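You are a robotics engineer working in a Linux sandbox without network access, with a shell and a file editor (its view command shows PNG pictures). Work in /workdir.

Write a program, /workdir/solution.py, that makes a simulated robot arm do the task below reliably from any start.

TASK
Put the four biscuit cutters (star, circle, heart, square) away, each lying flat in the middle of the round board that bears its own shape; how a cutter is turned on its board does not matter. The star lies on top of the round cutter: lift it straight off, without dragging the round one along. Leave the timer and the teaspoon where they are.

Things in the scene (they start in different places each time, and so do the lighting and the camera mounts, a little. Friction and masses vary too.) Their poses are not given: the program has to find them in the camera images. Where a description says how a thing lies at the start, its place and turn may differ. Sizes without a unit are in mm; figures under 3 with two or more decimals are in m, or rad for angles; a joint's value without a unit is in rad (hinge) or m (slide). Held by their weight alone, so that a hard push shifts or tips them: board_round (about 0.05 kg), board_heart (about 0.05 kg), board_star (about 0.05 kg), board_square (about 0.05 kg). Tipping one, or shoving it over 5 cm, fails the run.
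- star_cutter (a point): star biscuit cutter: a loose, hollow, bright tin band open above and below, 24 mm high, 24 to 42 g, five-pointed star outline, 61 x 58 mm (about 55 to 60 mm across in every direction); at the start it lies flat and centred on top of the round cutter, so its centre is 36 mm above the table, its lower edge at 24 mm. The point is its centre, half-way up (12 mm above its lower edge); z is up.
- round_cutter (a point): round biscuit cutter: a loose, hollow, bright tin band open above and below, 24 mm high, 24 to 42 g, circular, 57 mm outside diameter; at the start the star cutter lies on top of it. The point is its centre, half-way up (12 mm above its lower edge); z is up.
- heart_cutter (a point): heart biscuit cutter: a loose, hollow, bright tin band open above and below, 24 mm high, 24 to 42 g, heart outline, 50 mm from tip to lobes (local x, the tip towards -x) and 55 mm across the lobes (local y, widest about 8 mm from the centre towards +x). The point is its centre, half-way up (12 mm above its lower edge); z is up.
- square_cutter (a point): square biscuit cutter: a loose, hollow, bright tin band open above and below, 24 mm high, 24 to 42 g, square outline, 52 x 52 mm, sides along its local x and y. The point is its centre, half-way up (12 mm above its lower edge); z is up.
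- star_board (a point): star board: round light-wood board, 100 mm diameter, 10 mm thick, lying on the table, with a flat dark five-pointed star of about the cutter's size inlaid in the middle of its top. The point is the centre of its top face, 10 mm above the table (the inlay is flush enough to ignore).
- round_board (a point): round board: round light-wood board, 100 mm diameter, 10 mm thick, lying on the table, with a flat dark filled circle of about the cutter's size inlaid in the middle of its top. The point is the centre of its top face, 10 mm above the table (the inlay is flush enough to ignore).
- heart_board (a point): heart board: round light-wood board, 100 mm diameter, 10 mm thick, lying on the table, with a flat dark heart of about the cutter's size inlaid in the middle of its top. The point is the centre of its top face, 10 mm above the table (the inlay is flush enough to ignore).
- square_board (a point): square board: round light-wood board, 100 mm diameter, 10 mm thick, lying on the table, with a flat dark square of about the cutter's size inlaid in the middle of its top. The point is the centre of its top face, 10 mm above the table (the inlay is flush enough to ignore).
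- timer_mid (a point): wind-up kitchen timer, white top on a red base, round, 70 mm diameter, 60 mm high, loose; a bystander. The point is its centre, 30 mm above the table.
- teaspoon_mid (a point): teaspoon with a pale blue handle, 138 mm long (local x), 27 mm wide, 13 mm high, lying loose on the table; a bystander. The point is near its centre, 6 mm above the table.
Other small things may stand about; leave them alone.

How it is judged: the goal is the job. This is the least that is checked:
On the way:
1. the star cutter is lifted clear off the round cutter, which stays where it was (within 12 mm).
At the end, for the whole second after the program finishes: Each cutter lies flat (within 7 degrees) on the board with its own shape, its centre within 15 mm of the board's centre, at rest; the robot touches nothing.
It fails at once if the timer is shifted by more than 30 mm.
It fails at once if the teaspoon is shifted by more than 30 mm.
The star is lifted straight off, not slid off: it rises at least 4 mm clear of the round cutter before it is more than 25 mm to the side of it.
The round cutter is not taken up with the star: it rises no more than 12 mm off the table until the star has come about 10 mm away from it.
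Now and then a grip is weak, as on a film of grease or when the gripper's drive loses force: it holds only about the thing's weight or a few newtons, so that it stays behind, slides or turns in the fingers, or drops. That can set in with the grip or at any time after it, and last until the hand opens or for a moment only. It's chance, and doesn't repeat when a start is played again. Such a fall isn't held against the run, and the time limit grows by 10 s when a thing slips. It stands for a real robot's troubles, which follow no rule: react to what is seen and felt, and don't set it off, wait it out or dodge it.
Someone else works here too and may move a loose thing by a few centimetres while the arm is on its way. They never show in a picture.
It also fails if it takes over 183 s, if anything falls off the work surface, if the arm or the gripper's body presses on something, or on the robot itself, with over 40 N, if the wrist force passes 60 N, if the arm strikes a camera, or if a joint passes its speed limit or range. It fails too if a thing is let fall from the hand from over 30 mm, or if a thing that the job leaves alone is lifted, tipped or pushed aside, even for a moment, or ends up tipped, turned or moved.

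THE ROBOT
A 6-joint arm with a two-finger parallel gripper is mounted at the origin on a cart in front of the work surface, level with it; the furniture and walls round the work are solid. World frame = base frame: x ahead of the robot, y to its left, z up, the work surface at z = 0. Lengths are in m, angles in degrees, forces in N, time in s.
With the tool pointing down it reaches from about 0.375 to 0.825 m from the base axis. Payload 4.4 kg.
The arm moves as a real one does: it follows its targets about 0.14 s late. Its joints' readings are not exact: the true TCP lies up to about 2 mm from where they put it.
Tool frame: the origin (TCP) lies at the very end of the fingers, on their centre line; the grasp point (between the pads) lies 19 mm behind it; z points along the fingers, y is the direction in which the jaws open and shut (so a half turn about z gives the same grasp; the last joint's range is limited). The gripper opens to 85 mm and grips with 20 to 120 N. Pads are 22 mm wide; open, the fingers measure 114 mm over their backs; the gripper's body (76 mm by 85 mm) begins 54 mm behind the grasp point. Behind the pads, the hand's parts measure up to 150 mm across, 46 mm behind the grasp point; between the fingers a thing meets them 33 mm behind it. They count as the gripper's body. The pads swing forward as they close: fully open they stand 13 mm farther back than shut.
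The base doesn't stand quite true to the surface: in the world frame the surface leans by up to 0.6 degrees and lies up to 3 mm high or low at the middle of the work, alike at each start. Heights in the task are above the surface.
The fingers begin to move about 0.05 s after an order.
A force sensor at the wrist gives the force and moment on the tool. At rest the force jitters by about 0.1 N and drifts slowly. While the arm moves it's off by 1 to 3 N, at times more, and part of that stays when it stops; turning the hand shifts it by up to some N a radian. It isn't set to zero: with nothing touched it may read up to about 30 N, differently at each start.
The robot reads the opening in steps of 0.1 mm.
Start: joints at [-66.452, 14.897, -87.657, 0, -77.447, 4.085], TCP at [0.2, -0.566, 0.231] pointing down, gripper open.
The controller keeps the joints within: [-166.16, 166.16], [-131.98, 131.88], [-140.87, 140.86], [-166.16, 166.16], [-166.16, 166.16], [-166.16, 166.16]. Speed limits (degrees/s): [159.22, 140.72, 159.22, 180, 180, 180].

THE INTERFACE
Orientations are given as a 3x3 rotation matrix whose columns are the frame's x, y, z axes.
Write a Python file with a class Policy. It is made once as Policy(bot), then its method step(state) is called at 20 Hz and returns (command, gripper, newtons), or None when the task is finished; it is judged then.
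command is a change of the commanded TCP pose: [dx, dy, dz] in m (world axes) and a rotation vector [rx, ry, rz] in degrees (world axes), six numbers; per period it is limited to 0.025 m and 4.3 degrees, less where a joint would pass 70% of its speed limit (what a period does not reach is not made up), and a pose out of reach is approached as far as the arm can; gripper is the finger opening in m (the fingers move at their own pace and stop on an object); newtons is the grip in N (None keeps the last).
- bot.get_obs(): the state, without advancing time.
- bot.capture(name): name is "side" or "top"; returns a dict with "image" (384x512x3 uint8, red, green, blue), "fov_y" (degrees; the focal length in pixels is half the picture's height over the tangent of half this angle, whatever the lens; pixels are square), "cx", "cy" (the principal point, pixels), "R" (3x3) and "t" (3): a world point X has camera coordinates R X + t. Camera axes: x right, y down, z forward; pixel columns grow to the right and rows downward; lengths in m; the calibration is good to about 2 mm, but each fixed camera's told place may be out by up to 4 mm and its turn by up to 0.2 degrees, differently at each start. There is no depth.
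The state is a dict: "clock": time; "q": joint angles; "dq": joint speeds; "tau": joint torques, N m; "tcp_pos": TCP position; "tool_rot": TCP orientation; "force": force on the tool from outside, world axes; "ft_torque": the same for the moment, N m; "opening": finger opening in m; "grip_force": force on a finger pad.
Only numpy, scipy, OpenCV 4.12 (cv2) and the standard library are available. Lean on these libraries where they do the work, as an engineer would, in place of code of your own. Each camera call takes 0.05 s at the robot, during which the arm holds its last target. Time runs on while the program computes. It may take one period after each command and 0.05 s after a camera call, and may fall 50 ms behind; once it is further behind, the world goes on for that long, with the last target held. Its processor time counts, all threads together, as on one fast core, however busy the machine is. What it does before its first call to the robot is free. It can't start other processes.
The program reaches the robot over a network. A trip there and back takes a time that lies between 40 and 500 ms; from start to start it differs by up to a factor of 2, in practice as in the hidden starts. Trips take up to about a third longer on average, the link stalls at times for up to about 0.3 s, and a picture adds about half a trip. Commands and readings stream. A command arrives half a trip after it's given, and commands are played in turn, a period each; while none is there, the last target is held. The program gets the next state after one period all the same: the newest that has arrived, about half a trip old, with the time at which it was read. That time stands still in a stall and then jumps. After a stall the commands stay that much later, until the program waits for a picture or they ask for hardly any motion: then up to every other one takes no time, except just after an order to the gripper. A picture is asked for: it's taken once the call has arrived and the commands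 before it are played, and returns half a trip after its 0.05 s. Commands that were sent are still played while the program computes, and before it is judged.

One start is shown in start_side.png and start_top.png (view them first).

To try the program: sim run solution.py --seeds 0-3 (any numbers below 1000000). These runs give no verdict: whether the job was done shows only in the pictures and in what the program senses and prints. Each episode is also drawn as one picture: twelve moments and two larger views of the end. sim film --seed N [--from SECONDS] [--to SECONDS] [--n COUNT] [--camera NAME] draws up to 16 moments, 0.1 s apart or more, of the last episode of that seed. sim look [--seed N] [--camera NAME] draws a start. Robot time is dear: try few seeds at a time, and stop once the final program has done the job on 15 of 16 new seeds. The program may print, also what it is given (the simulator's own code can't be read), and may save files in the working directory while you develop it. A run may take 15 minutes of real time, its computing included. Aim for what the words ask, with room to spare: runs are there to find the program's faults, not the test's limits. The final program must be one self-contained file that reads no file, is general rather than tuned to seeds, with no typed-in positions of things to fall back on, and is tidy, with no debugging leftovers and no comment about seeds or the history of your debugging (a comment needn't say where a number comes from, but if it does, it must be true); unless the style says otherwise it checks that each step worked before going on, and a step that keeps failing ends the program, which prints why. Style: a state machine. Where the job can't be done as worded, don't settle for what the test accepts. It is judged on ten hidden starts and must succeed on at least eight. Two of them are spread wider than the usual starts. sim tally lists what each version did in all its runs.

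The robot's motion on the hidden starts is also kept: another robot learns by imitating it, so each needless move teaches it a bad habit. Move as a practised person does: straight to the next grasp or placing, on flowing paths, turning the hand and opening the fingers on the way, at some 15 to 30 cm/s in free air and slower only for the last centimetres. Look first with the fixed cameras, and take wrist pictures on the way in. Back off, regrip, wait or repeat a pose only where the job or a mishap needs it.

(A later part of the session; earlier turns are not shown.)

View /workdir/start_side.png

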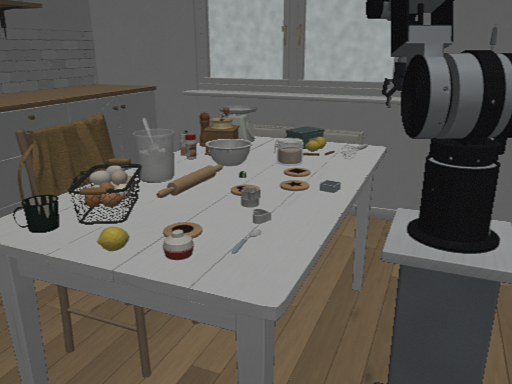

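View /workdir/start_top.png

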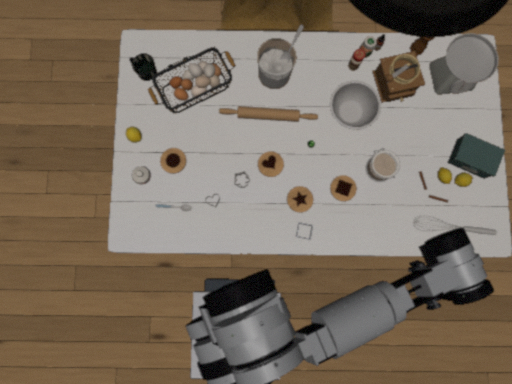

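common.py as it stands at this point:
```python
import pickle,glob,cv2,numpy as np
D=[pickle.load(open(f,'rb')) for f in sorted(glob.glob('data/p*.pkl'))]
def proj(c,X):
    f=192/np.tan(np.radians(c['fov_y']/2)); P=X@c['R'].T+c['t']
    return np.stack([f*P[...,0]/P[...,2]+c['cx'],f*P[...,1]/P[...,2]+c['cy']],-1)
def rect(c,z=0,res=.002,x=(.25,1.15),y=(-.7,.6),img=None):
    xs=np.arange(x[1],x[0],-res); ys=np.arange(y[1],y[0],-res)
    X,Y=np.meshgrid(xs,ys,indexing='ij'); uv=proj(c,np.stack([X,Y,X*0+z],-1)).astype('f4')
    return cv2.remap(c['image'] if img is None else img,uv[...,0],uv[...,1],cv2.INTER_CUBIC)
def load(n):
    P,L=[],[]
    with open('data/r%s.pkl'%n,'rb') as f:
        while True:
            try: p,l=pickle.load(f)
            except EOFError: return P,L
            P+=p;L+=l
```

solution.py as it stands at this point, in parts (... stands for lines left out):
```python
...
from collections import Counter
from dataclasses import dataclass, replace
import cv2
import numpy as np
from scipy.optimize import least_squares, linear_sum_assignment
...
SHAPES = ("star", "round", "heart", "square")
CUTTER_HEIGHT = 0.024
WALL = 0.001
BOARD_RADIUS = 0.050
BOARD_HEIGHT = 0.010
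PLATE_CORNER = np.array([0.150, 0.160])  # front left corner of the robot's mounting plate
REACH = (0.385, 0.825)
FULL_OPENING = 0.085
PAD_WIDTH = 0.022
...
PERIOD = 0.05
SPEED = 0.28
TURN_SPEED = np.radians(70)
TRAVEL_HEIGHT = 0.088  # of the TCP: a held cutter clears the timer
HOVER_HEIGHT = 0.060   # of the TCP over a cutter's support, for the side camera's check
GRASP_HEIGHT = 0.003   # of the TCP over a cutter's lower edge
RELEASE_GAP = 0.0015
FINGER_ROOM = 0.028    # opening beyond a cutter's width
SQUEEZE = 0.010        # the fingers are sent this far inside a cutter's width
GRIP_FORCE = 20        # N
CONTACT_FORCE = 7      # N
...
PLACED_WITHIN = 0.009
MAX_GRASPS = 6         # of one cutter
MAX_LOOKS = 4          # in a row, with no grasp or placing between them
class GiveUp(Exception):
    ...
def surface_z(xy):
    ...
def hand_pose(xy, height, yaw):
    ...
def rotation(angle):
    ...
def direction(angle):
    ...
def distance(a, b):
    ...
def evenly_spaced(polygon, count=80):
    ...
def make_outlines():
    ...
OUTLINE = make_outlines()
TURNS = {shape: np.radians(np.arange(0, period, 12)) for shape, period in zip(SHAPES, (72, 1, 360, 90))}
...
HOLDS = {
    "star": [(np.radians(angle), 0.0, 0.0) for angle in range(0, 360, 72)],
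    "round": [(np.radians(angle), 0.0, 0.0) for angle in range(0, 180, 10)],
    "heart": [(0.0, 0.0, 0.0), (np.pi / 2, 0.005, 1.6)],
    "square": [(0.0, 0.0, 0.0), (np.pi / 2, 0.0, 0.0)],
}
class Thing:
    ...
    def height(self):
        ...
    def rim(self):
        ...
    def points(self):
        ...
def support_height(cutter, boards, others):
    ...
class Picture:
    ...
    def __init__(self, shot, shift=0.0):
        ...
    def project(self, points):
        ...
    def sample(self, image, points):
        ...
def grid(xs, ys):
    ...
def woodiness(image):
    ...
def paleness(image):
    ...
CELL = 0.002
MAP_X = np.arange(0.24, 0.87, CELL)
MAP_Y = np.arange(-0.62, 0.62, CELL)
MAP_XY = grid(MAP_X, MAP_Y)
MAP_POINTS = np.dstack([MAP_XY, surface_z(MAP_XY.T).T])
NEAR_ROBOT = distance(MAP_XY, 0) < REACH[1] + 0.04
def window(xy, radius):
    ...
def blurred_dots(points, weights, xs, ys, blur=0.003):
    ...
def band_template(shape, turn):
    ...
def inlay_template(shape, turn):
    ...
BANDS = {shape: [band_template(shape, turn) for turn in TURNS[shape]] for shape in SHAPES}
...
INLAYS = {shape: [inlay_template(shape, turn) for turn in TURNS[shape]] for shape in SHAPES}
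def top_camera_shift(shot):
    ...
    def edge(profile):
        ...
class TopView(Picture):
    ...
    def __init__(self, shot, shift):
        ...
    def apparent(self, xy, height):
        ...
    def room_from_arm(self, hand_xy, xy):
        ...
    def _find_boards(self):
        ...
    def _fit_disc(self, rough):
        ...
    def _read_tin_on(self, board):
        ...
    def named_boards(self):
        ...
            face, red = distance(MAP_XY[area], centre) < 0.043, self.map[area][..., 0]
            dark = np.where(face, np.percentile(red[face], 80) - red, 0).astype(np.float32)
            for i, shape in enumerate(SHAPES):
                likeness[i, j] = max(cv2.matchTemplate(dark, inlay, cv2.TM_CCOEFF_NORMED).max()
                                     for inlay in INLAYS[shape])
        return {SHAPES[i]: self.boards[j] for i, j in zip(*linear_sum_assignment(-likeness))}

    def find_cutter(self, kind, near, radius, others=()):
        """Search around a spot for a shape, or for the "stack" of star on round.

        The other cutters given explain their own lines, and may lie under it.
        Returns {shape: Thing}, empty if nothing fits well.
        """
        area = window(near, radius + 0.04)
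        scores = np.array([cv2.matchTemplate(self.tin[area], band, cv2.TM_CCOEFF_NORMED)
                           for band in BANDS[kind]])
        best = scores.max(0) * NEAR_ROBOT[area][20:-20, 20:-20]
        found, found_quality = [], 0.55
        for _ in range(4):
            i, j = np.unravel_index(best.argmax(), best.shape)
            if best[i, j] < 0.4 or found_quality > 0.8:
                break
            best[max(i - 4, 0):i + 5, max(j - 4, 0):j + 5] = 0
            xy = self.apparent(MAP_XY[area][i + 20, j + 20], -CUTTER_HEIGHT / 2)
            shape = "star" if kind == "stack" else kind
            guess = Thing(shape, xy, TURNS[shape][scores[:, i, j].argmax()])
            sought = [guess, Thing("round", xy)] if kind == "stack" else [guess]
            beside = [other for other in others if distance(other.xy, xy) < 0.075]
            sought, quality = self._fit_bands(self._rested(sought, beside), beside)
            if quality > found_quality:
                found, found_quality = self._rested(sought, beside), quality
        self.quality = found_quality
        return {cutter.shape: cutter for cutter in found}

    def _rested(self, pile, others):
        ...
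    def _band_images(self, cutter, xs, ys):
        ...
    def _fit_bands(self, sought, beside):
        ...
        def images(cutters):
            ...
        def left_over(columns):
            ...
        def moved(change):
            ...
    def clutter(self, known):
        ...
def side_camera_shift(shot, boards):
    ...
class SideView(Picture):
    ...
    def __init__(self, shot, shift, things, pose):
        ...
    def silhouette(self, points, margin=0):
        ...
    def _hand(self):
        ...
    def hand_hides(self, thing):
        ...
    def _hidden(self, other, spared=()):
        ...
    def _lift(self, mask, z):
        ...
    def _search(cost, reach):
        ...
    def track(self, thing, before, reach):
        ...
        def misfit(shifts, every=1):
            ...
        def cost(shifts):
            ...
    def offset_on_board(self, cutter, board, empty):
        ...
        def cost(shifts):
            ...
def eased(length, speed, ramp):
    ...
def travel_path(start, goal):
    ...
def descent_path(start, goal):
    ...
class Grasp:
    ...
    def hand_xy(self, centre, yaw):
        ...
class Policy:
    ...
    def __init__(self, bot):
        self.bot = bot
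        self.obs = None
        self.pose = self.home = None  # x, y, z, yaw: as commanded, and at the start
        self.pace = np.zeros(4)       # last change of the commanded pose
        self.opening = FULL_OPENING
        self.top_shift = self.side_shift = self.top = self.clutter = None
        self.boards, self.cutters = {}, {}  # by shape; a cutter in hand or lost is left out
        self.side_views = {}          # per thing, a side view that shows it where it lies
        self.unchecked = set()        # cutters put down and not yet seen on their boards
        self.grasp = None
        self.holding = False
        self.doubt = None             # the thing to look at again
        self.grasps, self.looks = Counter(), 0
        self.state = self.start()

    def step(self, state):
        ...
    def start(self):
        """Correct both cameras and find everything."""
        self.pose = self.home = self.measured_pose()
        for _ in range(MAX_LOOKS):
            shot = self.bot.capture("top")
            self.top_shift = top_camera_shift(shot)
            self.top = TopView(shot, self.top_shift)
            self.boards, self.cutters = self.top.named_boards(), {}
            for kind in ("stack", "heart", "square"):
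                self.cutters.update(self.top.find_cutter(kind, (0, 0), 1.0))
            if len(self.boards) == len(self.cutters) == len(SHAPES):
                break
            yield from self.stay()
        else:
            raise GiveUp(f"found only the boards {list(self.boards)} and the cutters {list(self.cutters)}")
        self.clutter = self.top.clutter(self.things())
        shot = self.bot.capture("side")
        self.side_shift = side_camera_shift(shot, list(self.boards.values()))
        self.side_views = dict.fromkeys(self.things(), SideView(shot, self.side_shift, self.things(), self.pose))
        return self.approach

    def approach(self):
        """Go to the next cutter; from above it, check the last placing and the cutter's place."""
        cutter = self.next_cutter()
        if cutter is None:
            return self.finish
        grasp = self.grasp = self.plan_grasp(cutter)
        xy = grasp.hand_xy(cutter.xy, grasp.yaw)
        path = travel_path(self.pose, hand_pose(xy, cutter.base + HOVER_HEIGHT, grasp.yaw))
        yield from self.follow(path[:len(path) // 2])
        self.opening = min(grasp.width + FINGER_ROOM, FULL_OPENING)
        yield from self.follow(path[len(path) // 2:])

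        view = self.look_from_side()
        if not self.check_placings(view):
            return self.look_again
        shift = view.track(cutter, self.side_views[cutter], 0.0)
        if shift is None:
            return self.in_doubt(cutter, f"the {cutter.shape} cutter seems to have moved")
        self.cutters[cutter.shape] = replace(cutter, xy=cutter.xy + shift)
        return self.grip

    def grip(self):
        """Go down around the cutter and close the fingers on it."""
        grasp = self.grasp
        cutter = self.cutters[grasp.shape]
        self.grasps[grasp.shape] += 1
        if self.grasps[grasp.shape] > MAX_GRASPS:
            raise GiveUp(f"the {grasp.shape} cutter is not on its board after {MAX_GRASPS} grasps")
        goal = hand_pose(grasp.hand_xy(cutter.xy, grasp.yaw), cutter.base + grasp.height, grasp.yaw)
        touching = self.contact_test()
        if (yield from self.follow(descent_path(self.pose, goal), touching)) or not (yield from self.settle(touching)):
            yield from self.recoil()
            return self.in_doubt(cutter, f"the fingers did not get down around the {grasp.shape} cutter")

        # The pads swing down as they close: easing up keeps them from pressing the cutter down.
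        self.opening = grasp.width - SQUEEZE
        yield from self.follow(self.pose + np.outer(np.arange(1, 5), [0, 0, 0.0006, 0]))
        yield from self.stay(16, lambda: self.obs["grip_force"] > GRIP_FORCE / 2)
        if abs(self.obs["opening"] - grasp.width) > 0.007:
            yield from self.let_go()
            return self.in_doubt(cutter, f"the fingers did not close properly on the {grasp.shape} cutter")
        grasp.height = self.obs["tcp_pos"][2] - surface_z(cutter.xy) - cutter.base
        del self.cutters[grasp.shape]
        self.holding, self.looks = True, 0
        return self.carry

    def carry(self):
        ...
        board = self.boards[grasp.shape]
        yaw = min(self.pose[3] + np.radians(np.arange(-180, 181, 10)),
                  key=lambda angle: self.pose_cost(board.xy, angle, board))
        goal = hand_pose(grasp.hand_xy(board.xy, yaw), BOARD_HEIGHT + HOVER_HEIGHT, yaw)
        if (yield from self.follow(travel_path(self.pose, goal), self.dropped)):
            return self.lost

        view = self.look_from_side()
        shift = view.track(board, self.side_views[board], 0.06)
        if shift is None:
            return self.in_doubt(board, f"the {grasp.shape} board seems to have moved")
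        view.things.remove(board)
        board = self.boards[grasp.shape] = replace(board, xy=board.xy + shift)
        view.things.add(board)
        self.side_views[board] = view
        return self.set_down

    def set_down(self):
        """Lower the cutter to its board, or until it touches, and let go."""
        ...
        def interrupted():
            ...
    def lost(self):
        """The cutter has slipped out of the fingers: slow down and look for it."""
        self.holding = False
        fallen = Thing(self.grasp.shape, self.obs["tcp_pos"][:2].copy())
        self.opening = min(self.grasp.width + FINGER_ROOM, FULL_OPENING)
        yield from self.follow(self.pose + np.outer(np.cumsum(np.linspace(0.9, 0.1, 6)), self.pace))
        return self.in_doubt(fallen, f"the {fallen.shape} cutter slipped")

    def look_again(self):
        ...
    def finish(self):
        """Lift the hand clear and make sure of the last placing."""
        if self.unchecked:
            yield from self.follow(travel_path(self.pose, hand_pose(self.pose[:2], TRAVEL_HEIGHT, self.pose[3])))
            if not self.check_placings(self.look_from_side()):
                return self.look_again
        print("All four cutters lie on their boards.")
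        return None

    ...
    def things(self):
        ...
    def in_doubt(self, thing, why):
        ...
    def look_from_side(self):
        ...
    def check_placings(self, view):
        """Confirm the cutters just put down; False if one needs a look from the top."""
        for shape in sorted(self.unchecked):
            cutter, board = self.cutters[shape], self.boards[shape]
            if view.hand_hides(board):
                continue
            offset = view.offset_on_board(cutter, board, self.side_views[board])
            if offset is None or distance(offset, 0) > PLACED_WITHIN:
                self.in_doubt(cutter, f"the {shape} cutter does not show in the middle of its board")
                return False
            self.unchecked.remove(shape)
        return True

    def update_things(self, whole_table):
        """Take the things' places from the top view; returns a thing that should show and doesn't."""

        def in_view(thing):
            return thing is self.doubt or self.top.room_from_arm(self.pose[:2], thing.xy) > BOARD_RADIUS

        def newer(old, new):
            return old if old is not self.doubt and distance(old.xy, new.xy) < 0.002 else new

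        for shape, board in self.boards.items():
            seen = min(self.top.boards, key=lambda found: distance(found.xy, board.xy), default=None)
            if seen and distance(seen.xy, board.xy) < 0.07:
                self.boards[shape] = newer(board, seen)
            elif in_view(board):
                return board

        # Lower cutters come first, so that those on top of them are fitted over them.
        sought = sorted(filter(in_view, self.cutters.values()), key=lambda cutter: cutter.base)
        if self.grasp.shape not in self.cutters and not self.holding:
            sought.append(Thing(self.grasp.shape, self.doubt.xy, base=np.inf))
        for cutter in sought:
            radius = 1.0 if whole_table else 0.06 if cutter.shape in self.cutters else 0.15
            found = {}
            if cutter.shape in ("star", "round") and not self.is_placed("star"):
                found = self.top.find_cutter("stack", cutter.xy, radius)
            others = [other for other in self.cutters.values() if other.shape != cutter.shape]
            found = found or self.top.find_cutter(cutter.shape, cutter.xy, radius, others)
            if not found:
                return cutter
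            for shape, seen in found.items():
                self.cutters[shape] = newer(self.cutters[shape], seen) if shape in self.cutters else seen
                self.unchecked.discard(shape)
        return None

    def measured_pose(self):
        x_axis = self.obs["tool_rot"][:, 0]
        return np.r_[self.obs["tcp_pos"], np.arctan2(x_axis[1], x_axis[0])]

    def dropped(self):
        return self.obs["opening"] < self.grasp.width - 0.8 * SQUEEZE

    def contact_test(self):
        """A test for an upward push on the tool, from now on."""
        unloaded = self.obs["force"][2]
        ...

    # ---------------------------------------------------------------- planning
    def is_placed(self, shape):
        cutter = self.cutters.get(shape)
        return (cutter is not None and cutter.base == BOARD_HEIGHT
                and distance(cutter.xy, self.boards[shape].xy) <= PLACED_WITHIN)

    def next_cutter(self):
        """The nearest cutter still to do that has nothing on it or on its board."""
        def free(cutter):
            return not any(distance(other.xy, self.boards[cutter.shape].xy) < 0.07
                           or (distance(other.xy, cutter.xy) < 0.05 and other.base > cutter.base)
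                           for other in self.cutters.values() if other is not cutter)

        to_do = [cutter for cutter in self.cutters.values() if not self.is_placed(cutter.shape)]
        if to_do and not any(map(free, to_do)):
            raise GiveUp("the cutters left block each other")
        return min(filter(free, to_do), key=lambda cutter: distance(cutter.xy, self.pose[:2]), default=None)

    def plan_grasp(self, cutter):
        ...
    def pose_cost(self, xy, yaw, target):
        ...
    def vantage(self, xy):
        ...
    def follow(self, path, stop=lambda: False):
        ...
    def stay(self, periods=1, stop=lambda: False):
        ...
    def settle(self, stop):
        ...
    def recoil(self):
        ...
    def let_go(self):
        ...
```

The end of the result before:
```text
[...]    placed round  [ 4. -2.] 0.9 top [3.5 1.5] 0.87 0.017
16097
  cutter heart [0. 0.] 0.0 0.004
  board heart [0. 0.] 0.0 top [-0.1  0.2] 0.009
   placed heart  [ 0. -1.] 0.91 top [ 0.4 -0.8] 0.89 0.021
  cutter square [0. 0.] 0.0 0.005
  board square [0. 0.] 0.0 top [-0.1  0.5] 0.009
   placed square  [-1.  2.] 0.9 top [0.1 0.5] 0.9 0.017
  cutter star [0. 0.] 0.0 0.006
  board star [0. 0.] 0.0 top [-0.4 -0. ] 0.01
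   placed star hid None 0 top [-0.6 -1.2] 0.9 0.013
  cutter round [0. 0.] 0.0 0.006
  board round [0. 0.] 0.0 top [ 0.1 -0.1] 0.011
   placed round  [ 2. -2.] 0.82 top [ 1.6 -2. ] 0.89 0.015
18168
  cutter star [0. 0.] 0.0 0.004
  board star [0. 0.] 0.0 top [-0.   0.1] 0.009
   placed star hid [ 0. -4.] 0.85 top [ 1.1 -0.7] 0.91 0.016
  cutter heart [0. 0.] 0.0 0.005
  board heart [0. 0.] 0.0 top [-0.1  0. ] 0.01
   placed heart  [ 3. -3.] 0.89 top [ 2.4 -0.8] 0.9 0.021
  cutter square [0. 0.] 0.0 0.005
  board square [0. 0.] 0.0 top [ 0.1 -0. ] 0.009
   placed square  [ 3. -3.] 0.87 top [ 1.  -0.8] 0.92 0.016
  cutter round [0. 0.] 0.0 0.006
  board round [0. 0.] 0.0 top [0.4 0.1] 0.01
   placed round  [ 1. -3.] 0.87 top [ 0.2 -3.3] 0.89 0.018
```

```bash
cd /workdir; python3 - <<'E'
s=open('solution.py').read()
def rep(a,b):
    global s
    assert s.count(a)==1,a
    s=s.replace(a,b)
rep('''    def find_cutter(self, kind, near, radius, others=()):
        """Search around a spot for a shape, or for the "stack" of star on round.

        The other cutters given explain their own lines, and may lie under it.
        Returns {shape: Thing}, empty if nothing fits well.
        """
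''','''    def find_cutter(self, kind, near=(0, 0), radius=np.inf, others=(), lower=()):
        """Search around a spot for a shape, or for the "stack" of star on round.

        The other cutters explain their own lines; it may rest on the lower ones.
        Returns {shape: Thing}, empty if nothing fits well.
        """
''')
rep("self._fit_bands(self._rested(sought, beside), beside)","self._fit_bands(self._rested(sought, lower), beside)")
rep("self._rested(sought, beside), quality","self._rested(sought, lower), quality")
rep("self.top.find_cutter(kind, (0, 0), 1.0)","self.top.find_cutter(kind)")
a=s.index("        # Lower cutters come first"); b=s.index("    def measured_pose")
s=s[:a]+'''        # From the top down: a cutter that has fallen lies on whatever it overlaps.
        sought = sorted(filter(in_view, self.cutters.values()), key=lambda cutter: -cutter.base)
        if self.fallen:
            sought.insert(0, self.fallen)
        updated = set()
        for cutter in sought:
            if cutter.shape in updated or self.is_covered(cutter):
                continue
            found = self.search(cutter, 0.15 if cutter is self.fallen else 0.06)
            if whole_table and not found:
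                found = self.search(cutter, np.inf)
            if not found:
                return cutter
            for shape, seen in found.items():
                self.cutters[shape] = newer(self.cutters.get(shape), seen)
            updated |= set(found)
            self.unchecked -= updated
            self.fallen = None
        return None

    def search(self, cutter, radius):
        others = [other for other in self.cutters.values() if other.shape != cutter.shape]
        lower = [other for other in others if other.base < cutter.base]
        found = {}
        if cutter.shape == "star" and "round" in self.cutters and not self.is_placed("round"):
            found = self.top.find_cutter("stack", cutter.xy, radius)
        return found or self.top.find_cutter(cutter.shape, cutter.xy, radius, others, lower)

'''+s[b:]
rep('''            return old if old is not self.doubt and distance(old.xy, new.xy) < 0.002 else new''',
'''            """An unmoved thing keeps its identity, and with it its side view."""
            return old if old and old is not self.doubt and distance(old.xy, new.xy) < 0.002 else new''')
rep('''        fallen = Thing(self.grasp.shape, self.obs["tcp_pos"][:2].copy())
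''','''        self.fallen = Thing(self.grasp.shape, self.obs["tcp_pos"][:2].copy(), base=np.inf)
''')
rep('''self.in_doubt(fallen, f"the {fallen.shape} cutter slipped")''','''self.in_doubt(self.fallen, f"the {self.grasp.shape} cutter slipped")''')
rep('''        self.doubt = None             # the thing to look at again
''','''        self.fallen = None            # a cutter that slipped, where the hand was then
        self.doubt = None             # the thing to look at again
''')
rep('''    def next_cutter(self):''','''    def is_covered(self, cutter):
        return any(distance(other.xy, cutter.xy) < 0.05 and other.base > cutter.base
                   for other in self.cutters.values() if other.shape != cutter.shape)

    def next_cutter(self):''')
rep('''            return not any(distance(other.xy, self.boards[cutter.shape].xy) < 0.07
                           or (distance(other.xy, cutter.xy) < 0.05 and other.base > cutter.base)
                           for other in self.cutters.values() if other is not cutter)
''','''            return not self.is_covered(cutter) and all(
                distance(other.xy, self.boards[cutter.shape].xy) > 0.07
                for other in self.cutters.values() if other is not cutter)
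''')
rep('''        yield from self.stay(16, lambda: self.obs["grip_force"] > GRIP_FORCE / 2)
        if abs(self.obs["opening"] - grasp.width) > 0.007:
''','''        yield from self.stay(20, lambda: self.gripping() or self.dropped())
        if not self.gripping():
''')
rep('''    def dropped(self):''','''    def gripping(self):
        return self.obs["grip_force"] > 1 and abs(self.obs["opening"] - self.grasp.width) < 0.006

    def dropped(self):''')
rep('''        """Lift the hand clear and make sure of the last placing."""''','''        """Lift the hand clear; make sure of the last placing, and that the others still stand."""''')
rep('''            if not self.check_placings(self.look_from_side()):
                return self.look_again
        print''','''            view = self.look_from_side()
            if not self.check_placings(view):
                return self.look_again
            for cutter in self.cutters.values():
                if cutter in self.side_views and view.track(cutter, self.side_views[cutter], 0.0) is None:
                    return self.in_doubt(cutter, f"the {cutter.shape} cutter seems to have moved")
        print''')
rep('''            self.unchecked.remove(shape)
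''','''            self.unchecked.remove(shape)
            self.side_views[cutter] = view
''')
open('solution.py','w').write(s)
E
cat > an.py <<'E'
# offline audit of logged runs: final offsets (from the last pictures), forces, tracking
import sys,re
from common import *
import solution as S
for n in sys.argv[1:]:
    P,L=load(n); F0=L[0][0]['force']
    out=[]
    for i in range(1,len(L)-12):
        if L[i][2]<L[i-1][2]-.02 and L[i][3]=='grip':
            p=L[i-1][1]; f=max(l[0]['force'][2]-L[i][0]['force'][2] for l in L[i:i+14])
            out.append('grip e=%s F=%.0f w=%.1f/%.1f gf=%.0f'%(np.round((L[i+6][0]['tcp_pos']-p[:3])*1e3,1),f,L[i+11][0]['opening']*1e3,L[i][2]*1e3+10,L[i+11][0]['grip_force']))
        if L[i][2]>L[i-1][2]+.02 and L[i][3]=='set_down':
            p=L[i-1][1]; f=max(l[0]['force'][2]-L[i-8][0]['force'][2] for l in L[i-8:i+6])
            out[-1]+=' | put e=%s F=%.0f'%(np.round((L[i+3][0]['tcp_pos']-p[:3])*1e3,1),f)
    zs=[l[0]['tcp_pos'][2] for a,l in zip(L,L[8:]) if abs(a[1][2]-.088)<.001 and abs(l[1][2]-.088)<.001]
    print(n,'travel z',np.round([min(zs),max(zs)],3));print('   '+'\n   '.join(out))
E
cat solution.py devtail.py > dev.py; time sim run dev.py --seeds 1-4 | tee out.txt; python3 an.py $(grep -o 'data/r[0-9]*' out.txt | cut -c7-)
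```

```text
seed 1: stopped at 7.21 s: the force at the wrist passed 60 N (7.21 s, 0.26 s of it while the program computed)
  peaks (forces smoothed over 0.04 s; joint_speed as a share of its limit): {'wrist_N': 62.14, 'joint_speed': 0.28}
  printed:
    log data/r22065.pkl
seed 2: ran (31.18 s, 0.25 s of it while the program computed)
  peaks (forces smoothed over 0.04 s; joint_speed as a share of its limit): {'wrist_N': 10.87, 'joint_speed': 0.3}; upsets: ['board_star was moved 19 mm at 6.0 s']
  printed:
    log data/r9623.pkl
    All four cutters lie on their boards.
seed 3: ran (33.08 s, 0.23 s of it while the program computed)
  peaks (forces smoothed over 0.04 s; joint_speed as a share of its limit): {'wrist_N': 10.14, 'joint_speed': 0.48}; upsets: ['board_star was moved 25 mm at 5.4 s']
  printed:
    log data/r18273.pkl
    All four cutters lie on their boards.
seed 4: ran (33.52 s, 0.27 s of it while the program computed)
  peaks (forces smoothed over 0.04 s; joint_speed as a share of its limit): {'wrist_N': 12.31, 'joint_speed': 0.33}
  printed:
    log data/r16097.pkl
    All four cutters lie on their boards.
seed 1 drawn, picture: /workdir/pics/film_29_1.png
seed 2 drawn, picture: /workdir/pics/film_29_2.png
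seed 3 drawn, picture: /workdir/pics/film_29_3.png
seed 4 drawn, picture: /workdir/pics/film_29_4.png
4 run

real	1m6.537s
user	0m0.020s
sys	0m0.011s
Traceback (most recent call last):
  File "/workdir/an.py", line 16, in <module>
    print(n,'travel z',np.round([min(zs),max(zs)],3));print('   '+'\n   '.join(out))
                                 ~~~^^^^
ValueError: min() iterable argument is empty
```

```bash
cd /workdir; sed -i 's/zs=\[l/zs=[.088]+[l/' an.py; python3 an.py 22065 9623 18273 16097; python3 - <<'E'
from common import *
P,L=load(22065)
for st,p,o,n in L[-60:]: print(round(st['clock'],2),n,np.round(p[:3]*1e3,1),round(o*1e3),np.round(st['tcp_pos']*1e3,1),'op',round(st['opening']*1e3,1),'gf',round(st['grip_force'],1),'F',np.round(st['force']-L[0][0]['force'],1))
E
sim film --seed 1 --from 5.8 --to 7.2 --n 12
```

```text
22065 travel z [0.088 0.088]
   grip e=[-0.3 -0.1  0. ] F=1 w=51.6/51.4 gf=22
9623 travel z [0.088 0.097]
   grip e=[-0.1 -0.6  0.4] F=10 w=56.1/56.4 gf=20 | put e=[1.5 0.4 1.6] F=1
   grip e=[ 0.  -0.4  0.5] F=5 w=51.6/51.4 gf=21 | put e=[-0.2 -0.   0.2] F=0
   grip e=[-0.3 -0.4  0.2] F=5 w=48.3/48.6 gf=21 | put e=[-0.7 -0.2 -0.6] F=0
   grip e=[-0.3  0.2  0. ] F=12 w=55.8/56.0 gf=21 | put e=[-0.1 -0.3  0.9] F=0
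18273 travel z [0.088 0.098]
   grip e=[-0.3  0.1 -0.3] F=1 w=51.6/51.4 gf=22 | put e=[-0.2 -0.5  0.1] F=1
   grip e=[-0.2 -0.4 -0.2] F=14 w=48.6/48.6 gf=19 | put e=[-0.6 -0.8  0.1] F=1
   grip e=[ 0.2 -0.3  0.8] F=11 w=56.1/56.4 gf=20 | put e=[-0.2 -0.2  0.6] F=0
   grip e=[-0.4 -0.3 -0.4] F=9 w=55.8/56.0 gf=21 | put e=[-0.2 -0.7 -0. ] F=0
16097 travel z [0.088 0.096]
   grip e=[-0.1 -0.5  0.2] F=0 w=48.3/48.6 gf=22 | put e=[-0.5 -0.4  0.1] F=1
   grip e=[-0.1 -0.5  0.4] F=13 w=51.6/51.4 gf=23 | put e=[-0.6 -0.   0.1] F=0
   grip e=[-0.  -0.4  0.4] F=10 w=56.4/56.4 gf=21 | put e=[-0.4 -0.1  0.1] F=1
   grip e=[-0.3 -0.8 -0.1] F=10 w=55.8/56.0 gf=21 | put e=[-0.5 -0.4  0. ] F=0
3.67 grip [ 513.5 -122.    21.3] 79 [ 517.8 -123.5   59. ] op 79.4 gf 0.0 F [-0.6  0.   0.2]
3.73 grip [ 513.5 -122.    16.6] 79 [ 519.7 -123.8   56. ] op 79.4 gf 0.0 F [0.1 0.3 0.3]
3.77 grip [ 513.5 -122.    12.6] 79 [ 520.6 -123.9   52.4] op 79.4 gf 0.0 F [0.1 0.5 0.5]
3.83 grip [ 513.5 -122.     9.3] 79 [ 521.2 -124.    46.8] op 79.4 gf 0.0 F [ 0.5 -0.1  0.1]
3.88 grip [ 513.5 -122.     6.7] 79 [ 520.5 -123.9   38.5] op 79.4 gf 0.0 F [ 0.1 -0.2  0.3]
3.92 grip [ 513.5 -122.     4.9] 79 [ 518.9 -123.7   32. ] op 79.4 gf 0.0 F [-0.6  0.  -0.9]
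3.98 grip [ 513.5 -122.     3.8] 79 [ 516.  -123.2   22.8] op 79.4 gf 0.0 F [-0.7  0.6 -0.6]
4.03 grip [ 513.5 -122.     3.3] 79 [ 513.6 -122.8   15.9] op 79.4 gf 0.0 F [-0.5  0.9 -1.1]
4.08 grip [ 513.5 -122.     3.2] 79 [ 511.9 -122.4   10.4] op 79.4 gf 0.0 F [-0.4  0.2 -0.8]
4.13 grip [ 513.5 -122.     3.2] 79 [ 511.1 -122.     6.6] op 79.4 gf 0.0 F [-0.2  0.1 -0.6]
4.18 grip [ 513.5 -122.     3.8] 41 [ 511.2 -121.9    4.3] op 79.4 gf 0.0 F [-0.3 -0.1 -0.4]
4.23 grip [ 513.5 -122.     4.4] 41 [ 511.8 -121.9    3.3] op 79.4 gf 0.0 F [-0.  -0.4 -0.5]
4.28 grip [ 513.5 -122.     5. ] 41 [ 512.5 -122.     3.2] op 79.4 gf 0.0 F [-0.1  0.1 -0.2]
4.33 grip [ 513.5 -122.     5.6] 41 [ 513.1 -122.1    3.2] op 79.4 gf 0.0 F [-0.3  0.2  0.2]
4.38 grip [ 513.5 -122.     5.6] 41 [ 513.2 -122.1    3.2] op 77.0 gf 0.0 F [-0.2  0.3 -0.2]
4.43 grip [ 513.5 -122.     5.6] 41 [ 513.2 -122.1    3.2] op 69.2 gf 0.0 F [-0.5  0.3 -0.1]
4.48 grip [ 513.5 -122.     5.6] 41 [ 513.3 -122.1    3.2] op 62.0 gf 0.0 F [-0.6  0.3 -0.1]
4.53 grip [ 513.5 -122.     5.6] 41 [ 513.2 -122.1    3.3] op 54.7 gf 0.0 F [-0.6  0.4 -0.4]
4.58 carry [ 513.5 -122.     5.9] 41 [ 513.4 -122.1    3.5] op 51.6 gf 21.7 F [-1.5  0.5 -1.3]
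4.63 carry [ 513.5 -122.     7. ] 41 [ 513.8 -122.2    4.2] op 51.6 gf 21.7 F [-0.4  0.3 -0.9]
4.68 carry [ 513.5 -122.     9.2] 41 [ 514.2 -122.2    4.8] op 51.6 gf 21.7 F [-0.3  0.2 -0.6]
4.73 carry [ 513.5 -122.    13. ] 41 [ 514.6 -122.3    5.4] op 51.6 gf 21.7 F [-0.2  0.2 -0.3]
4.78 carry [ 513.5 -122.    18.4] 41 [ 515.  -122.4    5.9] op 51.6 gf 21.7 F [-0.1  0.3 -0.4]
4.83 carry [ 513.5 -122.    25.3] 41 [ 515.2 -122.4    6.3] op 51.6 gf 21.7 F [-0.   0.5 -0.3]
4.88 carry [ 513.5 -122.    33.4] 41 [ 515.2 -122.4    6.7] op 51.6 gf 21.7 F [0.6 0.1 0. ]
4.93 carry [ 513.8 -121.9   42.2] 41 [ 514.  -122.2    7.6] op 51.6 gf 21.7 F [-0.5 -0.  -0.7]
4.98 carry [ 514.8 -121.6   51.4] 41 [ 512.9 -122.     9.3] op 51.6 gf 21.7 F [-0.6 -0.8 -0.3]
5.03 carry [ 517.  -120.9   60.3] 41 [ 511.6 -121.8   12.1] op 51.6 gf 21.7 F [-0.3 -0.1 -0.6]
5.08 carry [ 520.8 -119.8   68.3] 41 [ 510.3 -121.6   16.5] op 51.6 gf 21.7 F [-0.7  0.7 -1. ]
5.13 carry [ 526.4 -118.1   75.2] 41 [ 509.1 -121.5   22.5] op 51.6 gf 21.7 F [ 0.5  0.2 -0.7]
5.18 carry [ 533.8 -115.8   80.6] 41 [ 507.9 -121.3   29.8] op 51.6 gf 21.7 F [-0.5  0.2 -0.3]
5.22 carry [ 542.9 -113.    84.4] 41 [ 507.5 -121.2   37. ] op 51.6 gf 21.7 F [-0.5  1.  -0.8]
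5.28 carry [ 553.7 -109.8   86.7] 41 [ 508.8 -121.1   48.3] op 51.6 gf 21.7 F [-1.4 -0.6 -1.3]
5.33 carry [ 565.6 -106.1   87.7] 41 [ 512.  -120.6   58.5] op 51.6 gf 21.7 F [-1.7 -0.5 -0.4]
5.38 carry [ 578.3 -102.3   88. ] 41 [ 517.  -119.7   68.4] op 51.6 gf 21.7 F [-1.3 -0.8 -1. ]
5.43 carry [591.2 -98.3  88. ] 41 [ 523.7 -118.3   77.2] op 51.6 gf 21.7 F [-0.6 -0.5 -1.1]
5.47 carry [604.2 -94.4  88. ] 41 [ 530.7 -116.6   84. ] op 51.6 gf 21.7 F [-1.  -0.2 -0. ]
5.53 carry [617.1 -90.4  87.8] 41 [ 542.4 -113.8   91.8] op 51.6 gf 21.7 F [-0.1 -0.1  1. ]
5.58 carry [629.8 -86.6  87. ] 41 [ 553.8 -110.7   96.4] op 51.6 gf 21.7 F [-0.2  0.2  0.2]
5.63 carry [641.8 -82.9  85.5] 41 [ 565.7 -107.2   98.8] op 51.6 gf 21.7 F [0.2 0.8 0.7]
5.68 carry [652.5 -79.7  83.2] 41 [ 577.9 -103.4   99.3] op 51.6 gf 21.7 F [-0.2  0.3 -0.5]
5.72 carry [661.6 -76.9  80.4] 41 [ 588.1 -100.    98.5] op 51.6 gf 21.7 F [-0.4  0.5 -0.3]
5.78 carry [669.  -74.6  77.3] 41 [602.4 -95.4  96.6] op 51.6 gf 21.7 F [ 0.1  0.4 -1. ]
5.83 carry [674.6 -72.9  74.5] 41 [614.7 -91.4  94.6] op 51.6 gf 21.5 F [ 0.   0.3 -0.1]
5.88 carry [678.4 -71.8  72.2] 41 [626.8 -87.5  92.5] op 51.6 gf 21.5 F [-0.3  0.4 -0.7]
5.93 carry [680.6 -71.1  70.7] 41 [638.6 -84.   90.1] op 52.0 gf 4.7 F [ 0.3  0.2 -0.5]
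5.98 carry [681.6 -70.8  69.9] 41 [649.5 -80.7  87.5] op 52.0 gf 2.5 F [-1.3 -0.7 -0.4]
6.03 carry [681.9 -70.7  69.7] 41 [657.6 -78.3  85. ] op 52.0 gf 2.1 F [ 0.8 -0.  -0.1]
6.08 set_down [681.9 -70.7  68.8] 41 [666.6 -75.5  81.1] op 51.2 gf 28.7 F [ 1.4 -0.2  0.2]
6.35 set_down [681.9 -70.7  66.3] 41 [679.8 -71.3  70.9] op 51.2 gf 28.7 F [-0.7 -0.  -0.7]
6.41 set_down [681.9 -70.7  62.7] 41 [680.1 -71.3  71.2] op 51.2 gf 28.7 F [-0.6  0.1 -0.1]
6.46 set_down [681.9 -70.7  58.2] 41 [680.3 -71.4  71.4] op 51.2 gf 28.7 F [-0.7  0.2 -0.5]
6.51 set_down [681.9 -70.7  53.1] 41 [680.7 -71.4  71.7] op 51.2 gf 28.7 F [ 0.1 -0.1 -0.4]
6.56 set_down [681.9 -70.7  47.7] 41 [681.2 -71.4  72. ] op 51.2 gf 28.7 F [ 0.1  0.2 -0.4]
6.61 set_down [681.9 -70.7  42.3] 41 [681.4 -71.4  72.1] op 51.2 gf 28.7 F [ 0.1  0.3 -0.1]
6.66 set_down [681.9 -70.7  37. ] 41 [681.2 -71.4  71. ] op 51.2 gf 28.7 F [-1.2  0.1  0.1]
6.71 set_down [681.9 -70.7  32. ] 41 [682.7 -71.5  68.6] op 51.2 gf 28.7 F [-1.2 -0.8  1.1]
6.76 set_down [681.9 -70.7  27.5] 41 [684.4 -71.5  64.6] op 51.2 gf 28.7 F [ 0.2 -0.2  0.6]
6.81 set_down [681.9 -70.7  23.6] 41 [685.2 -71.6  59.4] op 51.2 gf 28.7 F [-0.   0.7 -0.8]
6.86 set_down [681.9 -70.7  20.4] 41 [685.8 -71.5  53.4] op 51.2 gf 28.7 F [ 0.2  0.9 -0.3]
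picture: /workdir/pics/part_1_1.png
```

View /workdir/pics/part_1_1.png

```bash
cd /workdir; python3 - <<'E'
from common import *
P,L=load(22065)
c=P[-1][2]; u=proj(c,np.array([.68,-.07,.05])).astype(int)
cv2.imwrite('pics/a.png',cv2.resize(c['image'][u[1]-50:u[1]+40,u[0]-50:u[0]+50,::-1],None,fx=9,fy=9,interpolation=cv2.INTER_CUBIC))
for st,p,o,n in L[-26:]: print(round(st['clock'],2),np.round(st['ft_torque'],3))
E
```

View /workdir/pics/a.png

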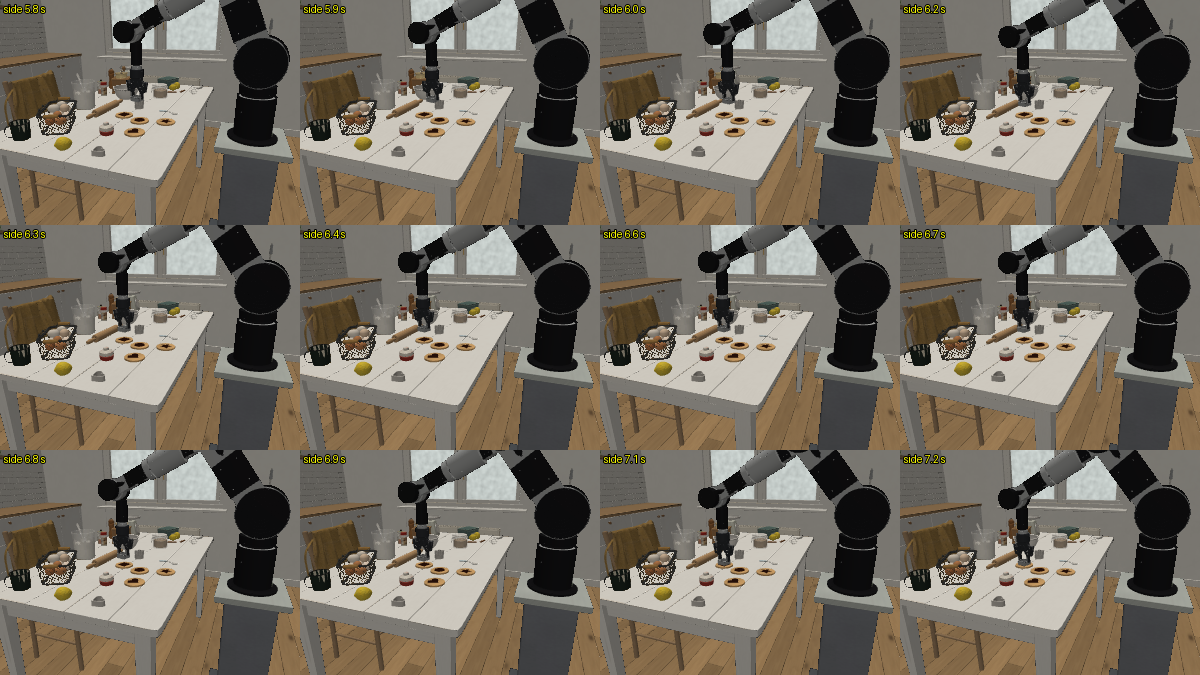

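```text
5.38 [-0.001  0.025  0.059]
5.43 [-0.011  0.021  0.049]
5.47 [-0.003  0.033  0.055]
5.53 [-0.01   0.022  0.057]
5.58 [0.001 0.014 0.045]
5.63 [-0.002  0.002  0.059]
5.68 [-0.001 -0.003  0.051]
5.72 [ 0.004 -0.008  0.058]
5.78 [ 0.003 -0.015  0.059]
5.83 [ 0.014 -0.022  0.059]
5.88 [ 0.016 -0.036  0.051]
5.93 [ 0.019 -0.048  0.055]
5.98 [ 0.017 -0.058  0.052]
6.03 [ 0.018 -0.074  0.063]
6.08 [ 0.016 -0.072  0.055]
6.35 [ 0.01  -0.025  0.05 ]
6.41 [ 0.007 -0.025  0.05 ]
6.46 [ 0.008 -0.025  0.048]
6.51 [ 0.009 -0.025  0.054]
6.56 [ 0.011 -0.017  0.057]
6.61 [ 0.01  -0.043  0.054]
6.66 [0.012 0.046 0.056]
6.71 [ 0.007 -0.012  0.047]
6.76 [ 0.    -0.038  0.057]
6.81 [-0.001 -0.015  0.058]
6.86 [-0.001 -0.024  0.06 ]
```

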